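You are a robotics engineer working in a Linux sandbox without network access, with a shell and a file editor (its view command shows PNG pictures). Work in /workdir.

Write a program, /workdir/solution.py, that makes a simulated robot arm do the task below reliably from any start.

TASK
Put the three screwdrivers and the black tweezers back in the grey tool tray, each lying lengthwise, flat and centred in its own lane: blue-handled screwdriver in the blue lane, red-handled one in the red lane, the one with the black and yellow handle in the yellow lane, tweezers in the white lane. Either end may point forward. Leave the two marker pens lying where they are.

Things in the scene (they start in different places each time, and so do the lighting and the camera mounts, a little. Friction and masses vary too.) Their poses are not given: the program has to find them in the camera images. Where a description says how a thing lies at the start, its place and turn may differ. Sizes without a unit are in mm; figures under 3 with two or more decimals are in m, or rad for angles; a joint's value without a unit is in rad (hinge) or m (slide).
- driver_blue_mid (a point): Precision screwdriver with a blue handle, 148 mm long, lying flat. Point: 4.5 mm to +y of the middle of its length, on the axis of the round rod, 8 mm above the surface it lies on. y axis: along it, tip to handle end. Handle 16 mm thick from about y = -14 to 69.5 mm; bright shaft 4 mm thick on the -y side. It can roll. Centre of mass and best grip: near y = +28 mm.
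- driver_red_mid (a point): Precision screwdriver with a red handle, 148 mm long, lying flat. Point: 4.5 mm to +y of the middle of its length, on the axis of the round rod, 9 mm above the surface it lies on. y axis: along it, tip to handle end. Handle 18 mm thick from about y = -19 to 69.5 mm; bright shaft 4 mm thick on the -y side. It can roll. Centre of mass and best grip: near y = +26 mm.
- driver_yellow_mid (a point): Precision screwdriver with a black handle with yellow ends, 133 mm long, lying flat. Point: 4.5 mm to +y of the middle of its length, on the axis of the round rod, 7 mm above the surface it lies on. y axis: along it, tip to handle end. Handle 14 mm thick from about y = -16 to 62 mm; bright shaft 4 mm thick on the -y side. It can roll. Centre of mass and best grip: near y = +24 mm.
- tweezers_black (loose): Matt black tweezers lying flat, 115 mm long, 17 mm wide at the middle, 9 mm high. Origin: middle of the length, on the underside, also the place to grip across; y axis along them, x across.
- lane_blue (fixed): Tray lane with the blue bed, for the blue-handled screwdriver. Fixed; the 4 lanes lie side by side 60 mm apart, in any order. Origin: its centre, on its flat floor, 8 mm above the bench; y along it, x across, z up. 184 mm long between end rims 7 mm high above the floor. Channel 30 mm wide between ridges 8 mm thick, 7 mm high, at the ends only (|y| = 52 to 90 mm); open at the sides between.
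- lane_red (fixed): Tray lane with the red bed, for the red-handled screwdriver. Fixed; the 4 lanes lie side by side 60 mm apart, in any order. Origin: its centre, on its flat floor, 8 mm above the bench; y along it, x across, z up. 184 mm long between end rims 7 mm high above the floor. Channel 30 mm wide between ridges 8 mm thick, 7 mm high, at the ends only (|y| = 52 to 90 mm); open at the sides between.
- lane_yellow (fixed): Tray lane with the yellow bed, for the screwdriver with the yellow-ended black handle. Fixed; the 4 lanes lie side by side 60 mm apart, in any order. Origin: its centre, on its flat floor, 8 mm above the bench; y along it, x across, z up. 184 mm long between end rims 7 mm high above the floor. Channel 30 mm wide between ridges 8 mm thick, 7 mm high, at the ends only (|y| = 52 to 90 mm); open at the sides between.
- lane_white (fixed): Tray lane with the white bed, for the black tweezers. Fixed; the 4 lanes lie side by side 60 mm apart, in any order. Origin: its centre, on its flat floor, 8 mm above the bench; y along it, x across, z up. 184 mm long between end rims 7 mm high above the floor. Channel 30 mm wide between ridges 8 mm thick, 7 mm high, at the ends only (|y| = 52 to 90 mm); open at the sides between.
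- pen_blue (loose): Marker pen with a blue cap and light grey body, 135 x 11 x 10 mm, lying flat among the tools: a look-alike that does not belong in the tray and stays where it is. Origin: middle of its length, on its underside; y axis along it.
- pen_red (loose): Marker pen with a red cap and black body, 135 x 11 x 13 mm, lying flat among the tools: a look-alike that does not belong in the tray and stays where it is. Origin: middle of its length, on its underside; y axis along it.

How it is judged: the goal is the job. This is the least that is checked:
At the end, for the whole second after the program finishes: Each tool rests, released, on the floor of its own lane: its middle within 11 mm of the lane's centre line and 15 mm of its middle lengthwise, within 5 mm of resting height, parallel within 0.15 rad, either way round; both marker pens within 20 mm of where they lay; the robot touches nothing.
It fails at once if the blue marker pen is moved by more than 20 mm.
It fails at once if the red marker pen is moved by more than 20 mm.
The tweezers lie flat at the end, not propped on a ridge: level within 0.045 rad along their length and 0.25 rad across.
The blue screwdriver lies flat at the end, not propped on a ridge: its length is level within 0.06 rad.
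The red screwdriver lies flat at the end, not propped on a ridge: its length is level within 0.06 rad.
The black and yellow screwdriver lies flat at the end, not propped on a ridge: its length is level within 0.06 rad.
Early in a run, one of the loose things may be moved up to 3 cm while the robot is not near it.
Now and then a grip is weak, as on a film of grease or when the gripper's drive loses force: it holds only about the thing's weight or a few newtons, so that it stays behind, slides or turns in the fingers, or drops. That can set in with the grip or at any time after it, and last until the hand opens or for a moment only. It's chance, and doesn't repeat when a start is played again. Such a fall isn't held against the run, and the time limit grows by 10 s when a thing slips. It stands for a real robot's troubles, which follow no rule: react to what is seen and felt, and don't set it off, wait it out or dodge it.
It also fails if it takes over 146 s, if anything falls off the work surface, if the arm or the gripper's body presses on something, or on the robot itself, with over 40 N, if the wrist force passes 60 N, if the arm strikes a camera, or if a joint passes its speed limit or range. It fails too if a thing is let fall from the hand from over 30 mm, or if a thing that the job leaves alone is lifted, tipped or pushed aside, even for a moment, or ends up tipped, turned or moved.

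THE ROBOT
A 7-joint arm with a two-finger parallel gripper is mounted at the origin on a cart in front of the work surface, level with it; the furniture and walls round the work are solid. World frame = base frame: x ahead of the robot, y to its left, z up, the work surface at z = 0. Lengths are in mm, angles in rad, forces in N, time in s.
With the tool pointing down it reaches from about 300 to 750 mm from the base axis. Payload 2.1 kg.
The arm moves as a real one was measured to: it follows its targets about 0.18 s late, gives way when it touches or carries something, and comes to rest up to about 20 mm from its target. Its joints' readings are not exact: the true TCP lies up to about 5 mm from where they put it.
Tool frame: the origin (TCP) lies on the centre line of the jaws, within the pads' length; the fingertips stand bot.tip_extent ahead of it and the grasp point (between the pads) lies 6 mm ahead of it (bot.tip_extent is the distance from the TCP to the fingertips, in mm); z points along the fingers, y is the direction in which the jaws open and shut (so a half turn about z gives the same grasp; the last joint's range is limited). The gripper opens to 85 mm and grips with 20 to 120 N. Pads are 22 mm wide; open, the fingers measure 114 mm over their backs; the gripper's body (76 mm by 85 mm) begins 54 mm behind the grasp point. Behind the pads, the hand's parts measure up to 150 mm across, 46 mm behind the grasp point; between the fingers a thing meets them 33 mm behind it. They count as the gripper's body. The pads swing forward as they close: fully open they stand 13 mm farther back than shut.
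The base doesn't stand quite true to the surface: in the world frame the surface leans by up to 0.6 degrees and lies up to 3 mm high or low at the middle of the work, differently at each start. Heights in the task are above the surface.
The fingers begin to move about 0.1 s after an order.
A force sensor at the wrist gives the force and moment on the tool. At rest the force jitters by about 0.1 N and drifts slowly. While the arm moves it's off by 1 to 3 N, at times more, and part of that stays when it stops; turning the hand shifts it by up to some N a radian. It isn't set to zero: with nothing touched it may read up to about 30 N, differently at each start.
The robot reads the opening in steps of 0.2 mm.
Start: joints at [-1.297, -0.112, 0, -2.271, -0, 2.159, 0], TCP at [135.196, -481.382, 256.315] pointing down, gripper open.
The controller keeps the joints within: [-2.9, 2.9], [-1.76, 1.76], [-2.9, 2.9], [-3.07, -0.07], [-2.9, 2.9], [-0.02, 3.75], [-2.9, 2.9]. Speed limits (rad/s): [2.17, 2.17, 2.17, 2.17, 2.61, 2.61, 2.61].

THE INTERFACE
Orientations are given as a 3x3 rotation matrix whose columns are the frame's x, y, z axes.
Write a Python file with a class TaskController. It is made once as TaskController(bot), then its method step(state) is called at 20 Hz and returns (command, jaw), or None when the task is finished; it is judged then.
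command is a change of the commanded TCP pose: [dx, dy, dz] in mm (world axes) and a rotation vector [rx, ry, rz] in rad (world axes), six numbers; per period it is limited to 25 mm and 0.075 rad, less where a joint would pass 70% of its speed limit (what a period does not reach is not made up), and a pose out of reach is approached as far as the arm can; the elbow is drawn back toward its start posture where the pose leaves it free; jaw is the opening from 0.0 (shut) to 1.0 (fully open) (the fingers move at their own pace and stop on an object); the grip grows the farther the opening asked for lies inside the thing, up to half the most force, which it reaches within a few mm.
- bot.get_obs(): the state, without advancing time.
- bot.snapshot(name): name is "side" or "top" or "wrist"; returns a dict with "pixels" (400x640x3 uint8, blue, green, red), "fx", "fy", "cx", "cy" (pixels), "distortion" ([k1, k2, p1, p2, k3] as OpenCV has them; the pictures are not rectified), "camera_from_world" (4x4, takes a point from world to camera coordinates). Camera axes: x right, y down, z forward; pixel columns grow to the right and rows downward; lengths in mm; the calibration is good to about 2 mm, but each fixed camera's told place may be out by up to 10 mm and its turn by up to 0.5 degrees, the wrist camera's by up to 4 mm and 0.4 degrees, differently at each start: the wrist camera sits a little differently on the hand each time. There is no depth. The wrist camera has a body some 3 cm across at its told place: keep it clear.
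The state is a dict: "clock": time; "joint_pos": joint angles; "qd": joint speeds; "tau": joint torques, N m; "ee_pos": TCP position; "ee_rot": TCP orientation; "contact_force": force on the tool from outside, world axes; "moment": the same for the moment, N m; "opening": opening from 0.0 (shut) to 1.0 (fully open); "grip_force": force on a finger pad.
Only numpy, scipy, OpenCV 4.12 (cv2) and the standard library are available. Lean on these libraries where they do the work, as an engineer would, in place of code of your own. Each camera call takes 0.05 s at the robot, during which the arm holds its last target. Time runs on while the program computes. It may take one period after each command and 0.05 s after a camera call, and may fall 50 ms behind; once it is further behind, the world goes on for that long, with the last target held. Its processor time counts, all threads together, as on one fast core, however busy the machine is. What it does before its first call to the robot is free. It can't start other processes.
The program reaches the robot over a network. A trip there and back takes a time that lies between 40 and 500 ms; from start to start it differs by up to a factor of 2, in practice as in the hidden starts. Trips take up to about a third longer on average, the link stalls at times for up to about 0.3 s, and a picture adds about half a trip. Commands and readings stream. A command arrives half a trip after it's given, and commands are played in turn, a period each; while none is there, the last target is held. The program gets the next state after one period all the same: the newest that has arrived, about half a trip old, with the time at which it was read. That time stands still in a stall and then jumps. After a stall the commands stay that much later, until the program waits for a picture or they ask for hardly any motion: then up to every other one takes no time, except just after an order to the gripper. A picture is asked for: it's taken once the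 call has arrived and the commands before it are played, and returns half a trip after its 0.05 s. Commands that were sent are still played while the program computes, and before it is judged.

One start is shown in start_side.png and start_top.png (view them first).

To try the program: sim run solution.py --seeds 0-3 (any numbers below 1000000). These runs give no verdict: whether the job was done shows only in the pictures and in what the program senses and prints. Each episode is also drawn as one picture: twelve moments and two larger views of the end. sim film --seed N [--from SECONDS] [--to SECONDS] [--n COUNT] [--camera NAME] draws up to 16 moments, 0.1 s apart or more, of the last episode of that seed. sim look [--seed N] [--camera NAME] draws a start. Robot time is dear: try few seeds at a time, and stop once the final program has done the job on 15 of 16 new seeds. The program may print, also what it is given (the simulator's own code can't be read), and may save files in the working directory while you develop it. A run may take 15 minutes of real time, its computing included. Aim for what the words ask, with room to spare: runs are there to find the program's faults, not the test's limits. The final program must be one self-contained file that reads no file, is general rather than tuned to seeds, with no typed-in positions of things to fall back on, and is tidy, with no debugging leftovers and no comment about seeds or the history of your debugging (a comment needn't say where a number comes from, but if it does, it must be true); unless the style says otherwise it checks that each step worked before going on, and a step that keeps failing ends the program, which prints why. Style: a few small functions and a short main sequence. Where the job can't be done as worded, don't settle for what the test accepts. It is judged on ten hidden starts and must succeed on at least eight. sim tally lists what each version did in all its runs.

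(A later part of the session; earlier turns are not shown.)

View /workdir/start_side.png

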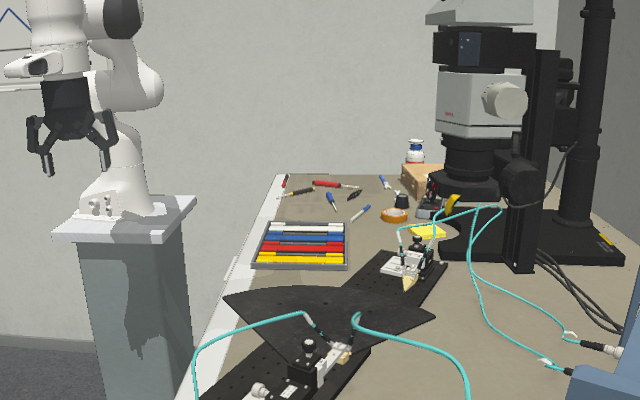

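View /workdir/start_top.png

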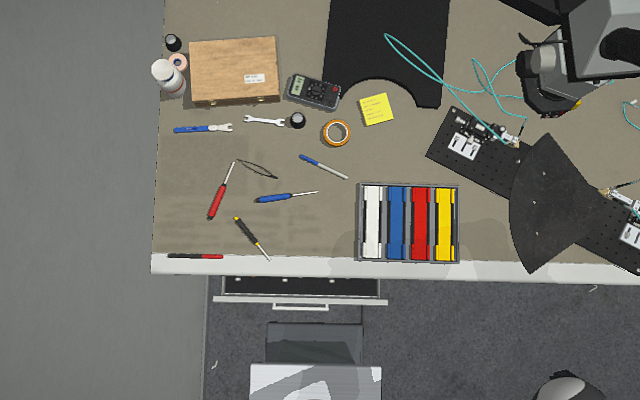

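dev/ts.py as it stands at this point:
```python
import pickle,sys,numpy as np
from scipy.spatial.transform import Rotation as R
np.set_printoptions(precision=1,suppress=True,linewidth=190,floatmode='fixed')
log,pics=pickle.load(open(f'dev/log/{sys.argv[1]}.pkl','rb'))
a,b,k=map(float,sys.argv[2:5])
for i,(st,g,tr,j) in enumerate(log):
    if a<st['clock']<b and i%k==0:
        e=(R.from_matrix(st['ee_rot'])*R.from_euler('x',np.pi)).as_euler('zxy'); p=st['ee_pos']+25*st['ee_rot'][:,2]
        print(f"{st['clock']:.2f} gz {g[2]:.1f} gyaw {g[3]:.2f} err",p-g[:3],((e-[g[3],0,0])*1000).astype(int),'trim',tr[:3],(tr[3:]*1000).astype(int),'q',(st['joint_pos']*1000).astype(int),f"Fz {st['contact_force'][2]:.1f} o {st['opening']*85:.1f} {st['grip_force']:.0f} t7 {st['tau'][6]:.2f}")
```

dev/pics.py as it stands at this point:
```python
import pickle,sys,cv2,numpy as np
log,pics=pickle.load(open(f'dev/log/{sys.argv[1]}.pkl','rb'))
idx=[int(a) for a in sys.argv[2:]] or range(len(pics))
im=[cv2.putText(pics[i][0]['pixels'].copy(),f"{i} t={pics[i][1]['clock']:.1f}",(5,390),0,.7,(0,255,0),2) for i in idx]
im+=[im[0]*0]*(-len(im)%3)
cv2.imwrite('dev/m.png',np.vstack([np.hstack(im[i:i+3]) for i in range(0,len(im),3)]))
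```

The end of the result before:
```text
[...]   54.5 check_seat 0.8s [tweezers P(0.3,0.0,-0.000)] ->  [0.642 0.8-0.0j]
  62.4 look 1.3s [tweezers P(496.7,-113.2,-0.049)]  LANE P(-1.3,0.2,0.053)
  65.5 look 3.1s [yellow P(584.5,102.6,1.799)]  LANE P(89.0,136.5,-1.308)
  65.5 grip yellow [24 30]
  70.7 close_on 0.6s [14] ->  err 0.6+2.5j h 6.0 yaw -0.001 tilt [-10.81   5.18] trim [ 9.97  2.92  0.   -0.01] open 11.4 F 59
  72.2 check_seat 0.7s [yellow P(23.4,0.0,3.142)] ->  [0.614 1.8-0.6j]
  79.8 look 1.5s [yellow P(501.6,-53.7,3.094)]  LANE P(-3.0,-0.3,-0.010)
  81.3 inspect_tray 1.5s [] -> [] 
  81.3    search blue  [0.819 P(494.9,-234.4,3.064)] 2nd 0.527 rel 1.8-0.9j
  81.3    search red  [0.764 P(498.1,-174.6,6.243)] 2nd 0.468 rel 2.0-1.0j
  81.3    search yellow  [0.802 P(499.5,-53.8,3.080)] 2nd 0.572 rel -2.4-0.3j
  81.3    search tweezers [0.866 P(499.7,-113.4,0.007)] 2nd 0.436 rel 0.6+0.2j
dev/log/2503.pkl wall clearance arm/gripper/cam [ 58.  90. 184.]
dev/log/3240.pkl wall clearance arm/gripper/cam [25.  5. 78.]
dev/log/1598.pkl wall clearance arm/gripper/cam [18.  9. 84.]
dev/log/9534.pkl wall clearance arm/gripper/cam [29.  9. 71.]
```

```bash
cd /workdir; python3 dev/ts.py 3240 53.8 57 2 | cut -c1-62,145-; python3 dev/ts.py 9534 30 39.6 5| cut -c1-100,140-; sed -n '/ 25.5 grip/,/ 40.9 look/p' dev/log/9534.txt; p=$(sim film --seed 43 --from 54.4 --to 57.5 --n 9 --camera wrist | cut -d' ' -f2); cp $p dev/m2.png; python3 dev/pics.py 3240 10 11 12 ; mv dev/m.png dev/a.png;  python3 dev/pics.py 9534 4 5 6; mv dev/m.png dev/b.png; python3 dev/pics.py 1598 10 11 12; mv dev/m.png dev/c.png; python3 dev/pics.py 2503 4 7 12; python3 -c "
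import cv2,numpy as np
cv2.imwrite('dev/m.png',np.vstack([cv2.imread(f'dev/{x}.png') for x in 'abcm']))"; grep search dev/log/2503.txt | head -12
```

View /workdir/dev/m2.png

View /workdir/dev/m.png

```text
53.89 gz 19.5 gyaw 0.10 err [2.2 1.3 5.4] [ 26 347 228] trim [t7 -0.43
53.98 gz 17.7 gyaw 0.10 err [1.8 1.0 5.6] [ 24 347 228] trim [t7 -0.47
54.09 gz 15.9 gyaw 0.10 err [1.3 0.6 5.5] [ 22 347 228] trim [t7 -0.58
54.18 gz 14.1 gyaw 0.10 err [1.0 0.3 5.7] [ 21 346 228] trim [t7 -0.54
54.29 gz 12.3 gyaw 0.10 err [0.7 0.1 5.5] [ 21 346 228] trim [t7 -0.55
54.39 gz 10.5 gyaw 0.10 err [ 0.4 -0.1  5.5] [ 21 345 228] tri 0 t7 -0.56
54.48 gz 8.7 gyaw 0.10 err [ 0.2 -0.3  5.7] [ 22 345 228] trim0 t7 -0.56
54.59 gz 6.9 gyaw 0.10 err [-0.1 -0.4  5.5] [ 23 345 229] trim0 t7 -0.54
54.69 gz 5.1 gyaw 0.10 err [-0.0 -0.3  6.8] [ 23 345 228] trim t7 -0.57
54.79 gz 4.8 gyaw 0.10 err [-0.0 -0.3  7.1] [ 24 345 228] trim t7 -0.59
54.89 gz 4.8 gyaw 0.10 err [-0.0 -0.3  7.0] [ 24 345 228] trim t7 -0.59
54.98 gz 4.8 gyaw 0.10 err [-0.1 -0.3  7.0] [ 25 345 228] trim t7 -0.57
55.08 gz 4.8 gyaw 0.10 err [-0.0 -1.1  6.7] [ 24 345 228] trim t7 -0.59
55.18 gz 4.8 gyaw 0.10 err [ 0.1 -1.9  6.4] [ 23 344 228] trim t7 -0.70
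55.28 gz 4.8 gyaw 0.10 err [ 0.3 -2.7  6.2] [ 21 344 229] trim t7 -0.62
55.38 gz 4.8 gyaw 0.10 err [ 0.3 -3.4  6.0] [ 20 344 229] trim t7 -0.65
55.49 gz 4.8 gyaw 0.10 err [ 0.4 -4.3  5.7] [ 19 344 229] trim t7 -0.70
55.58 gz 4.8 gyaw 0.10 err [ 0.4 -5.0  5.5] [ 19 344 229] trim t7 -0.64
55.69 gz 4.8 gyaw 0.10 err [ 0.4 -5.8  5.3] [ 18 343 229] trim t7 -0.68
55.79 gz 10.3 gyaw 0.10 err [ 0.4 -6.6 -0.5] [ 18 343 229] tri5 t7 -0.72
55.89 gz 10.3 gyaw 0.10 err [ 0.5 -7.2 -0.6] [ 18 343 229] tri5 t7 -0.65
55.99 gz 10.3 gyaw 0.10 err [ 0.4 -6.1 -0.4] [ 19 344 228] tri t7 -0.49
56.09 gz 10.3 gyaw 0.10 err [-0.1 -2.7  1.3] [ 24 347 226] tri8 t7 -0.43
56.18 gz 10.3 gyaw 0.10 err [-0.4 -1.2  1.9] [ 26 348 225] tri47 t7 -0.46
56.28 gz 10.3 gyaw 0.10 err [-0.6 -0.9  1.9] [ 26 347 226] tri7 t7 -0.46
56.39 gz 10.3 gyaw 0.10 err [-0.6 -0.9  1.9] [ 26 347 226] tri7 t7 -0.46
56.49 gz 10.3 gyaw 0.10 err [-0.6 -0.9  1.9] [ 26 348 226] tri7 t7 -0.45
56.59 gz 10.8 gyaw 0.10 err [-0.6 -0.9  1.4] [ 26 347 226] tri7 t7 -0.46
56.68 gz 14.3 gyaw 0.10 err [-0.6 -0.9 -2.1] [ 26 347 226] tri7 t7 -0.51
56.79 gz 20.8 gyaw 0.10 err [-0.6 -0.9 -8.6] [ 26 347 226] tri7 t7 -0.45
56.89 gz 29.4 gyaw 0.10 err [ -0.6  -0.9 -17.2] [ 26 347 226] 2 47 t7 -0.39
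56.99 gz 39.1 gyaw 0.10 err [ -0.5  -0.8 -26.4] [ 27 348 225] 2 46 t7 -0.36
56.99 gz 48.4 gyaw 0.10 err [ -0.5  -0.8 -35.7] [ 27 348 225] 2 46 t7 -0.36
30.23 gz 17.0 gyaw 0.05 err [-0.2 -2.3 -0.8] [24  7  1] trim [ 0.3 -4.4  0.0] [24] q [ -500   451   19.8 1 t7 -0.48
30.48 gz 17.4 gyaw 0.05 err [-0.2 -3.2 -0.7] [23  6  0] trim [ 0.3 -4.4  0.0] [24] q [ -502   450   14.4 60 t7 -0.51
30.73 gz 29.3 gyaw 0.05 err [ -0.2  -3.2 -12.8] [23  6  0] trim [ 0.3 -4.4  0.0] [24] q [ -502   450 o 16.6 5 t7 -0.50
30.98 gz 49.2 gyaw 0.05 err [  0.8  -3.7 -30.7] [23  4 -3] trim [ 0.3 -4.4  0.0] [24] q [ -502   447 o 16.6 5 t7 -0.52
31.23 gz 61.2 gyaw 0.05 err [  3.2  -4.8 -25.7] [23  2 -8] trim [ 0.3 -4.4  0.0] [24] q [ -502   413 o 16.6 5 t7 -0.49
31.48 gz 61.6 gyaw 0.05 err [ 4.2 -5.2 -7.9] [ 24   1 -11] trim [ 0.3 -4.4  0.0] [24] q [ -502   376 o 16.6 5 t7 -0.51
31.73 gz 61.6 gyaw 0.05 err [ 4.3 -5.1 -5.5] [ 24   1 -11] trim [ 0.3 -4.4  0.0] [24] q [ -502   371 o 16.6 5 t7 -0.50
32.11 gz 61.6 gyaw 0.05 err [ 4.2 -5.1 -5.6] [ 24   1 -11] trim [ 0.3 -4.4  0.0] [24] q [ -502   371 o 16.6 5 t7 -0.48
32.36 gz 61.6 gyaw 0.05 err [ 4.2 -5.1 -5.6] [ 24   1 -11] trim [ 0.3 -4.4  0.0] [24] q [ -502   371 o 16.6 5 t7 -0.48
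32.62 gz 61.6 gyaw 0.05 err [ 4.2 -5.1 -5.6] [ 24   1 -11] trim [ 0.3 -4.4  0.0] [24] q [ -502   371 o 16.6 5 t7 -0.50
32.86 gz 61.6 gyaw 0.05 err [ 4.2 -5.1 -5.6] [ 24   1 -11] trim [-1.0 -2.9  0.0] [24] q [ -502   371 o 16.6 5 t7 -0.51
33.11 gz 61.6 gyaw 0.05 err [ 4.2 -4.9 -5.6] [ 24   1 -11] trim [-2.5 -1.1  0.0] [24] q [ -502   371 o 16.6 5 t7 -0.52
33.36 gz 61.6 gyaw 0.05 err [ 3.1 -3.5 -6.8] [25  3 -9] trim [-3.9  0.5  0.0] [23] q [ -502   371   16.6 5 t7 -0.41
33.61 gz 59.8 gyaw 0.05 err [ 1.7 -2.0 -6.1] [26  5 -6] trim [-4.8  1.4  0.0] [23] q [ -502   370   16.6 5 t7 -0.41
33.86 gz 55.3 gyaw 0.05 err [ 0.2 -0.9 -2.2] [26  6 -4] trim [-5.1  1.9  0.0] [22] q [ -502   369   16.6 5 t7 -0.37
34.12 gz 50.8 gyaw 0.05 err [-2.6  0.8  0.1] [26  9  0] trim [-4.5  1.9  0.0] [21] q [ -502   368   16.6 5 t7 -0.34
34.36 gz 46.3 gyaw 0.05 err [-4.4  1.9  3.1] [26 11  4] trim [-3.1  1.3  0.0] [20] q [ -502   369   16.6 5 t7 -0.32
34.61 gz 44.5 gyaw 0.05 err [-5.1  2.4  3.5] [26 12  5] trim [-1.3  0.4  0.0] [18] q [ -502   370   16.6 5 t7 -0.30
34.86 gz 44.5 gyaw 0.05 err [-5.3  2.5  0.3] [26 12  6] trim [ 0.6 -0.5  0.0] [17] q [ -502   377   16.6 5 t7 -0.22
35.11 gz 44.5 gyaw 0.05 err [-5.3  2.5 -0.1] [27 12  6] trim [ 2.5 -1.4  0.0] [16] q [ -502   378   16.6 5 t7 -0.23
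35.36 gz 44.5 gyaw 0.05 err [-5.2  2.5 -0.0] [27 12  5] trim [ 4.3 -2.4  0.0] [15] q [ -502   378   16.6 5 t7 -0.20
35.62 gz 43.6 gyaw 0.05 err [-4.5  2.1  1.1] [27 12  5] trim [ 6.2 -3.3  0.0] [14] q [ -502   378   16.6 5 t7 -0.22
35.87 gz 39.1 gyaw 0.05 err [-3.6  1.6  5.6] [27 11  4] trim [ 7.7 -4.0  0.0] [13] q [ -502   380   16.6 5 t7 -0.15
36.11 gz 34.6 gyaw 0.05 err [-2.1  0.8  9.1] [27 11  3] trim [ 8.7 -4.4  0.0] [12] q [ -502   386   16.6 5 t7 -0.13
36.37 gz 30.1 gyaw 0.05 err [-1.0  0.2  9.0] [27 12  5] trim [ 9.3 -4.6  0.0] [11] q [ -502   399   16.6 5 t7 -0.10
36.62 gz 25.6 gyaw 0.05 err [-0.1 -0.4  8.6] [27 12  5] trim [ 9.4 -4.5  0.0] [10] q [ -502   413   16.6 5 t7 -0.10
36.86 gz 21.1 gyaw 0.05 err [ 0.4 -0.7  8.8] [27 12  6] trim [ 9.3 -4.3  0.0] [8] q [ -502   423    6.6 5 t7 -0.05
37.11 gz 16.6 gyaw 0.05 err [ 0.6 -0.7  8.9] [27 12  6] trim [ 9.1 -4.0  0.0] [7] q [ -502   433    6.6 5 t7 -0.04
37.36 gz 12.1 gyaw 0.05 err [ 0.4 -0.6  8.9] [27 11  6] trim [ 8.9 -3.8  0.0] [6] q [ -502   442    6.6 5 t7 -0.05
37.62 gz 7.6 gyaw 0.05 err [ 0.2 -0.5  8.8] [27 11  6] trim [ 8.8 -3.6  0.0] [5] q [ -502   452    -.6 5 t7 0.02
37.86 gz 3.1 gyaw 0.05 err [ 1.3 -1.1 13.2] [27  9  2] trim [ 8.5 -3.3  0.0] [4] q [ -502   453    -.6 5 t7 0.08
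38.12 gz 16.2 gyaw 0.05 err [ 2.2 -1.5 -0.1] [27  8  0] trim [ 8.5 -3.3  0.0] [4] q [ -502   454    6.6 5 t7 0.10
38.36 gz 16.2 gyaw 0.05 err [ 3.3 -1.1  0.0] [28  7 -2] trim [ 8.5 -3.3  0.0] [4] q [ -501   455    8.7 0 t7 0.19
38.61 gz 18.2 gyaw 0.05 err [ 3.3 -1.1 -1.9] [28  7 -2] trim [ 8.5 -3.3  0.0] [4] q [ -501   455    9.0 0 t7 0.11
38.86 gz 35.6 gyaw 0.05 err [  3.3  -1.0 -19.3] [28  7 -2] trim [ 8.5 -3.3  0.0] [4] q [ -501   455 o 29.0 0 t7 0.16
39.11 gz 50.3 gyaw 0.05 err [  4.7  -1.8 -32.9] [28  6 -5] trim [ 8.5 -3.3  0.0] [4] q [ -501   454 o 29.0 0 t7 0.13
39.36 gz 55.8 gyaw 0.05 err [  8.1  -3.6 -25.0] [ 28   3 -10] trim [ 8.5 -3.3  0.0] [4] q [ -501   4.9 o 29.0 0 t7 0.14
  25.5 grip tweezers [0 33]
  30.0 touch_down 3.2s [13.8] ->  err -0.9+0.1j h 15.5 yaw -0.000 tilt [-5.45 11.63] trim [ 0.31 -4.44  0.    0.02] open 33.0 F 3
  30.5 close_on 0.5s [17] ->  err -0.3-3.2j h 16.6 yaw -0.000 tilt [0.19 6.2 ] trim [ 0.31 -4.44  0.    0.02] open 14.4 F 60
  31.3 pick 5.9s [tweezers P(498.0,-274.7,3.189) ] -> P(0.3,0.0,3.142) 
  32.0 photo 0.6s [] ->  #7
  37.9 touch_down 5.6s [13.8] ->  err 1.5-1.2j h 16.2 yaw 0.003 tilt [-2.15  9.55] trim [ 8.49 -3.26  0.    0.  ] open 16.6 F 5
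  39.6 recover 7.6s [tweezers] ->  
  40.9 photo 0.7s [] ->  #8
  40.9    search tweezers [0.845 P(500.9,-275.7,3.190)] 2nd 0.439 rel -7.6+1.4j
  40.9 look 1.3s [tweezers P(502.6,-279.8,3.189)] -> [ P(500.9,-275.7,3.190)] LANE P(-7.6,1.4,0.008)
   0.6    search blue screwdriver [0.536 P(385.7,275.4,4.746)] 2nd 0.496
   0.6    search red screwdriver [0.554 P(421.6,70.7,0.632)] 2nd 0.481
   0.6    search yellow screwdriver [0.725 P(584.5,102.6,1.799)] 2nd 0.488
   0.6    search tweezers [0.575 P(518.9,190.9,0.782)] 2nd 0.354
  10.7    search blue screwdriver [0.617 P(395.5,274.6,4.767)] 2nd 0.584 rel -122.3+502.7j
  10.7    search blue pen [0.56 P(399.7,188.1,1.604)] 2nd 0.497
  10.7    search red pen [0.801 P(499.0,317.5,4.986)] 2nd 0.384
  10.7    search tweezers [0.73 P(525.4,192.7,0.723)] 2nd 0.397 rel 11.4+307.2j
  27.5    search blue screwdriver [0.809 P(494.6,-233.9,3.077)] 2nd 0.544 rel 1.4-0.4j
  30.1    search red screwdriver [0.689 P(433.0,73.4,0.578)] 2nd 0.512 rel -75.1+243.6j
  44.4    search red screwdriver [0.748 P(497.9,-174.3,-0.037)] 2nd 0.478 rel 1.9-0.7j
  47.5    search tweezers [0.749 P(532.8,193.8,0.742)] 2nd 0.404 rel 18.7+308.6j
```

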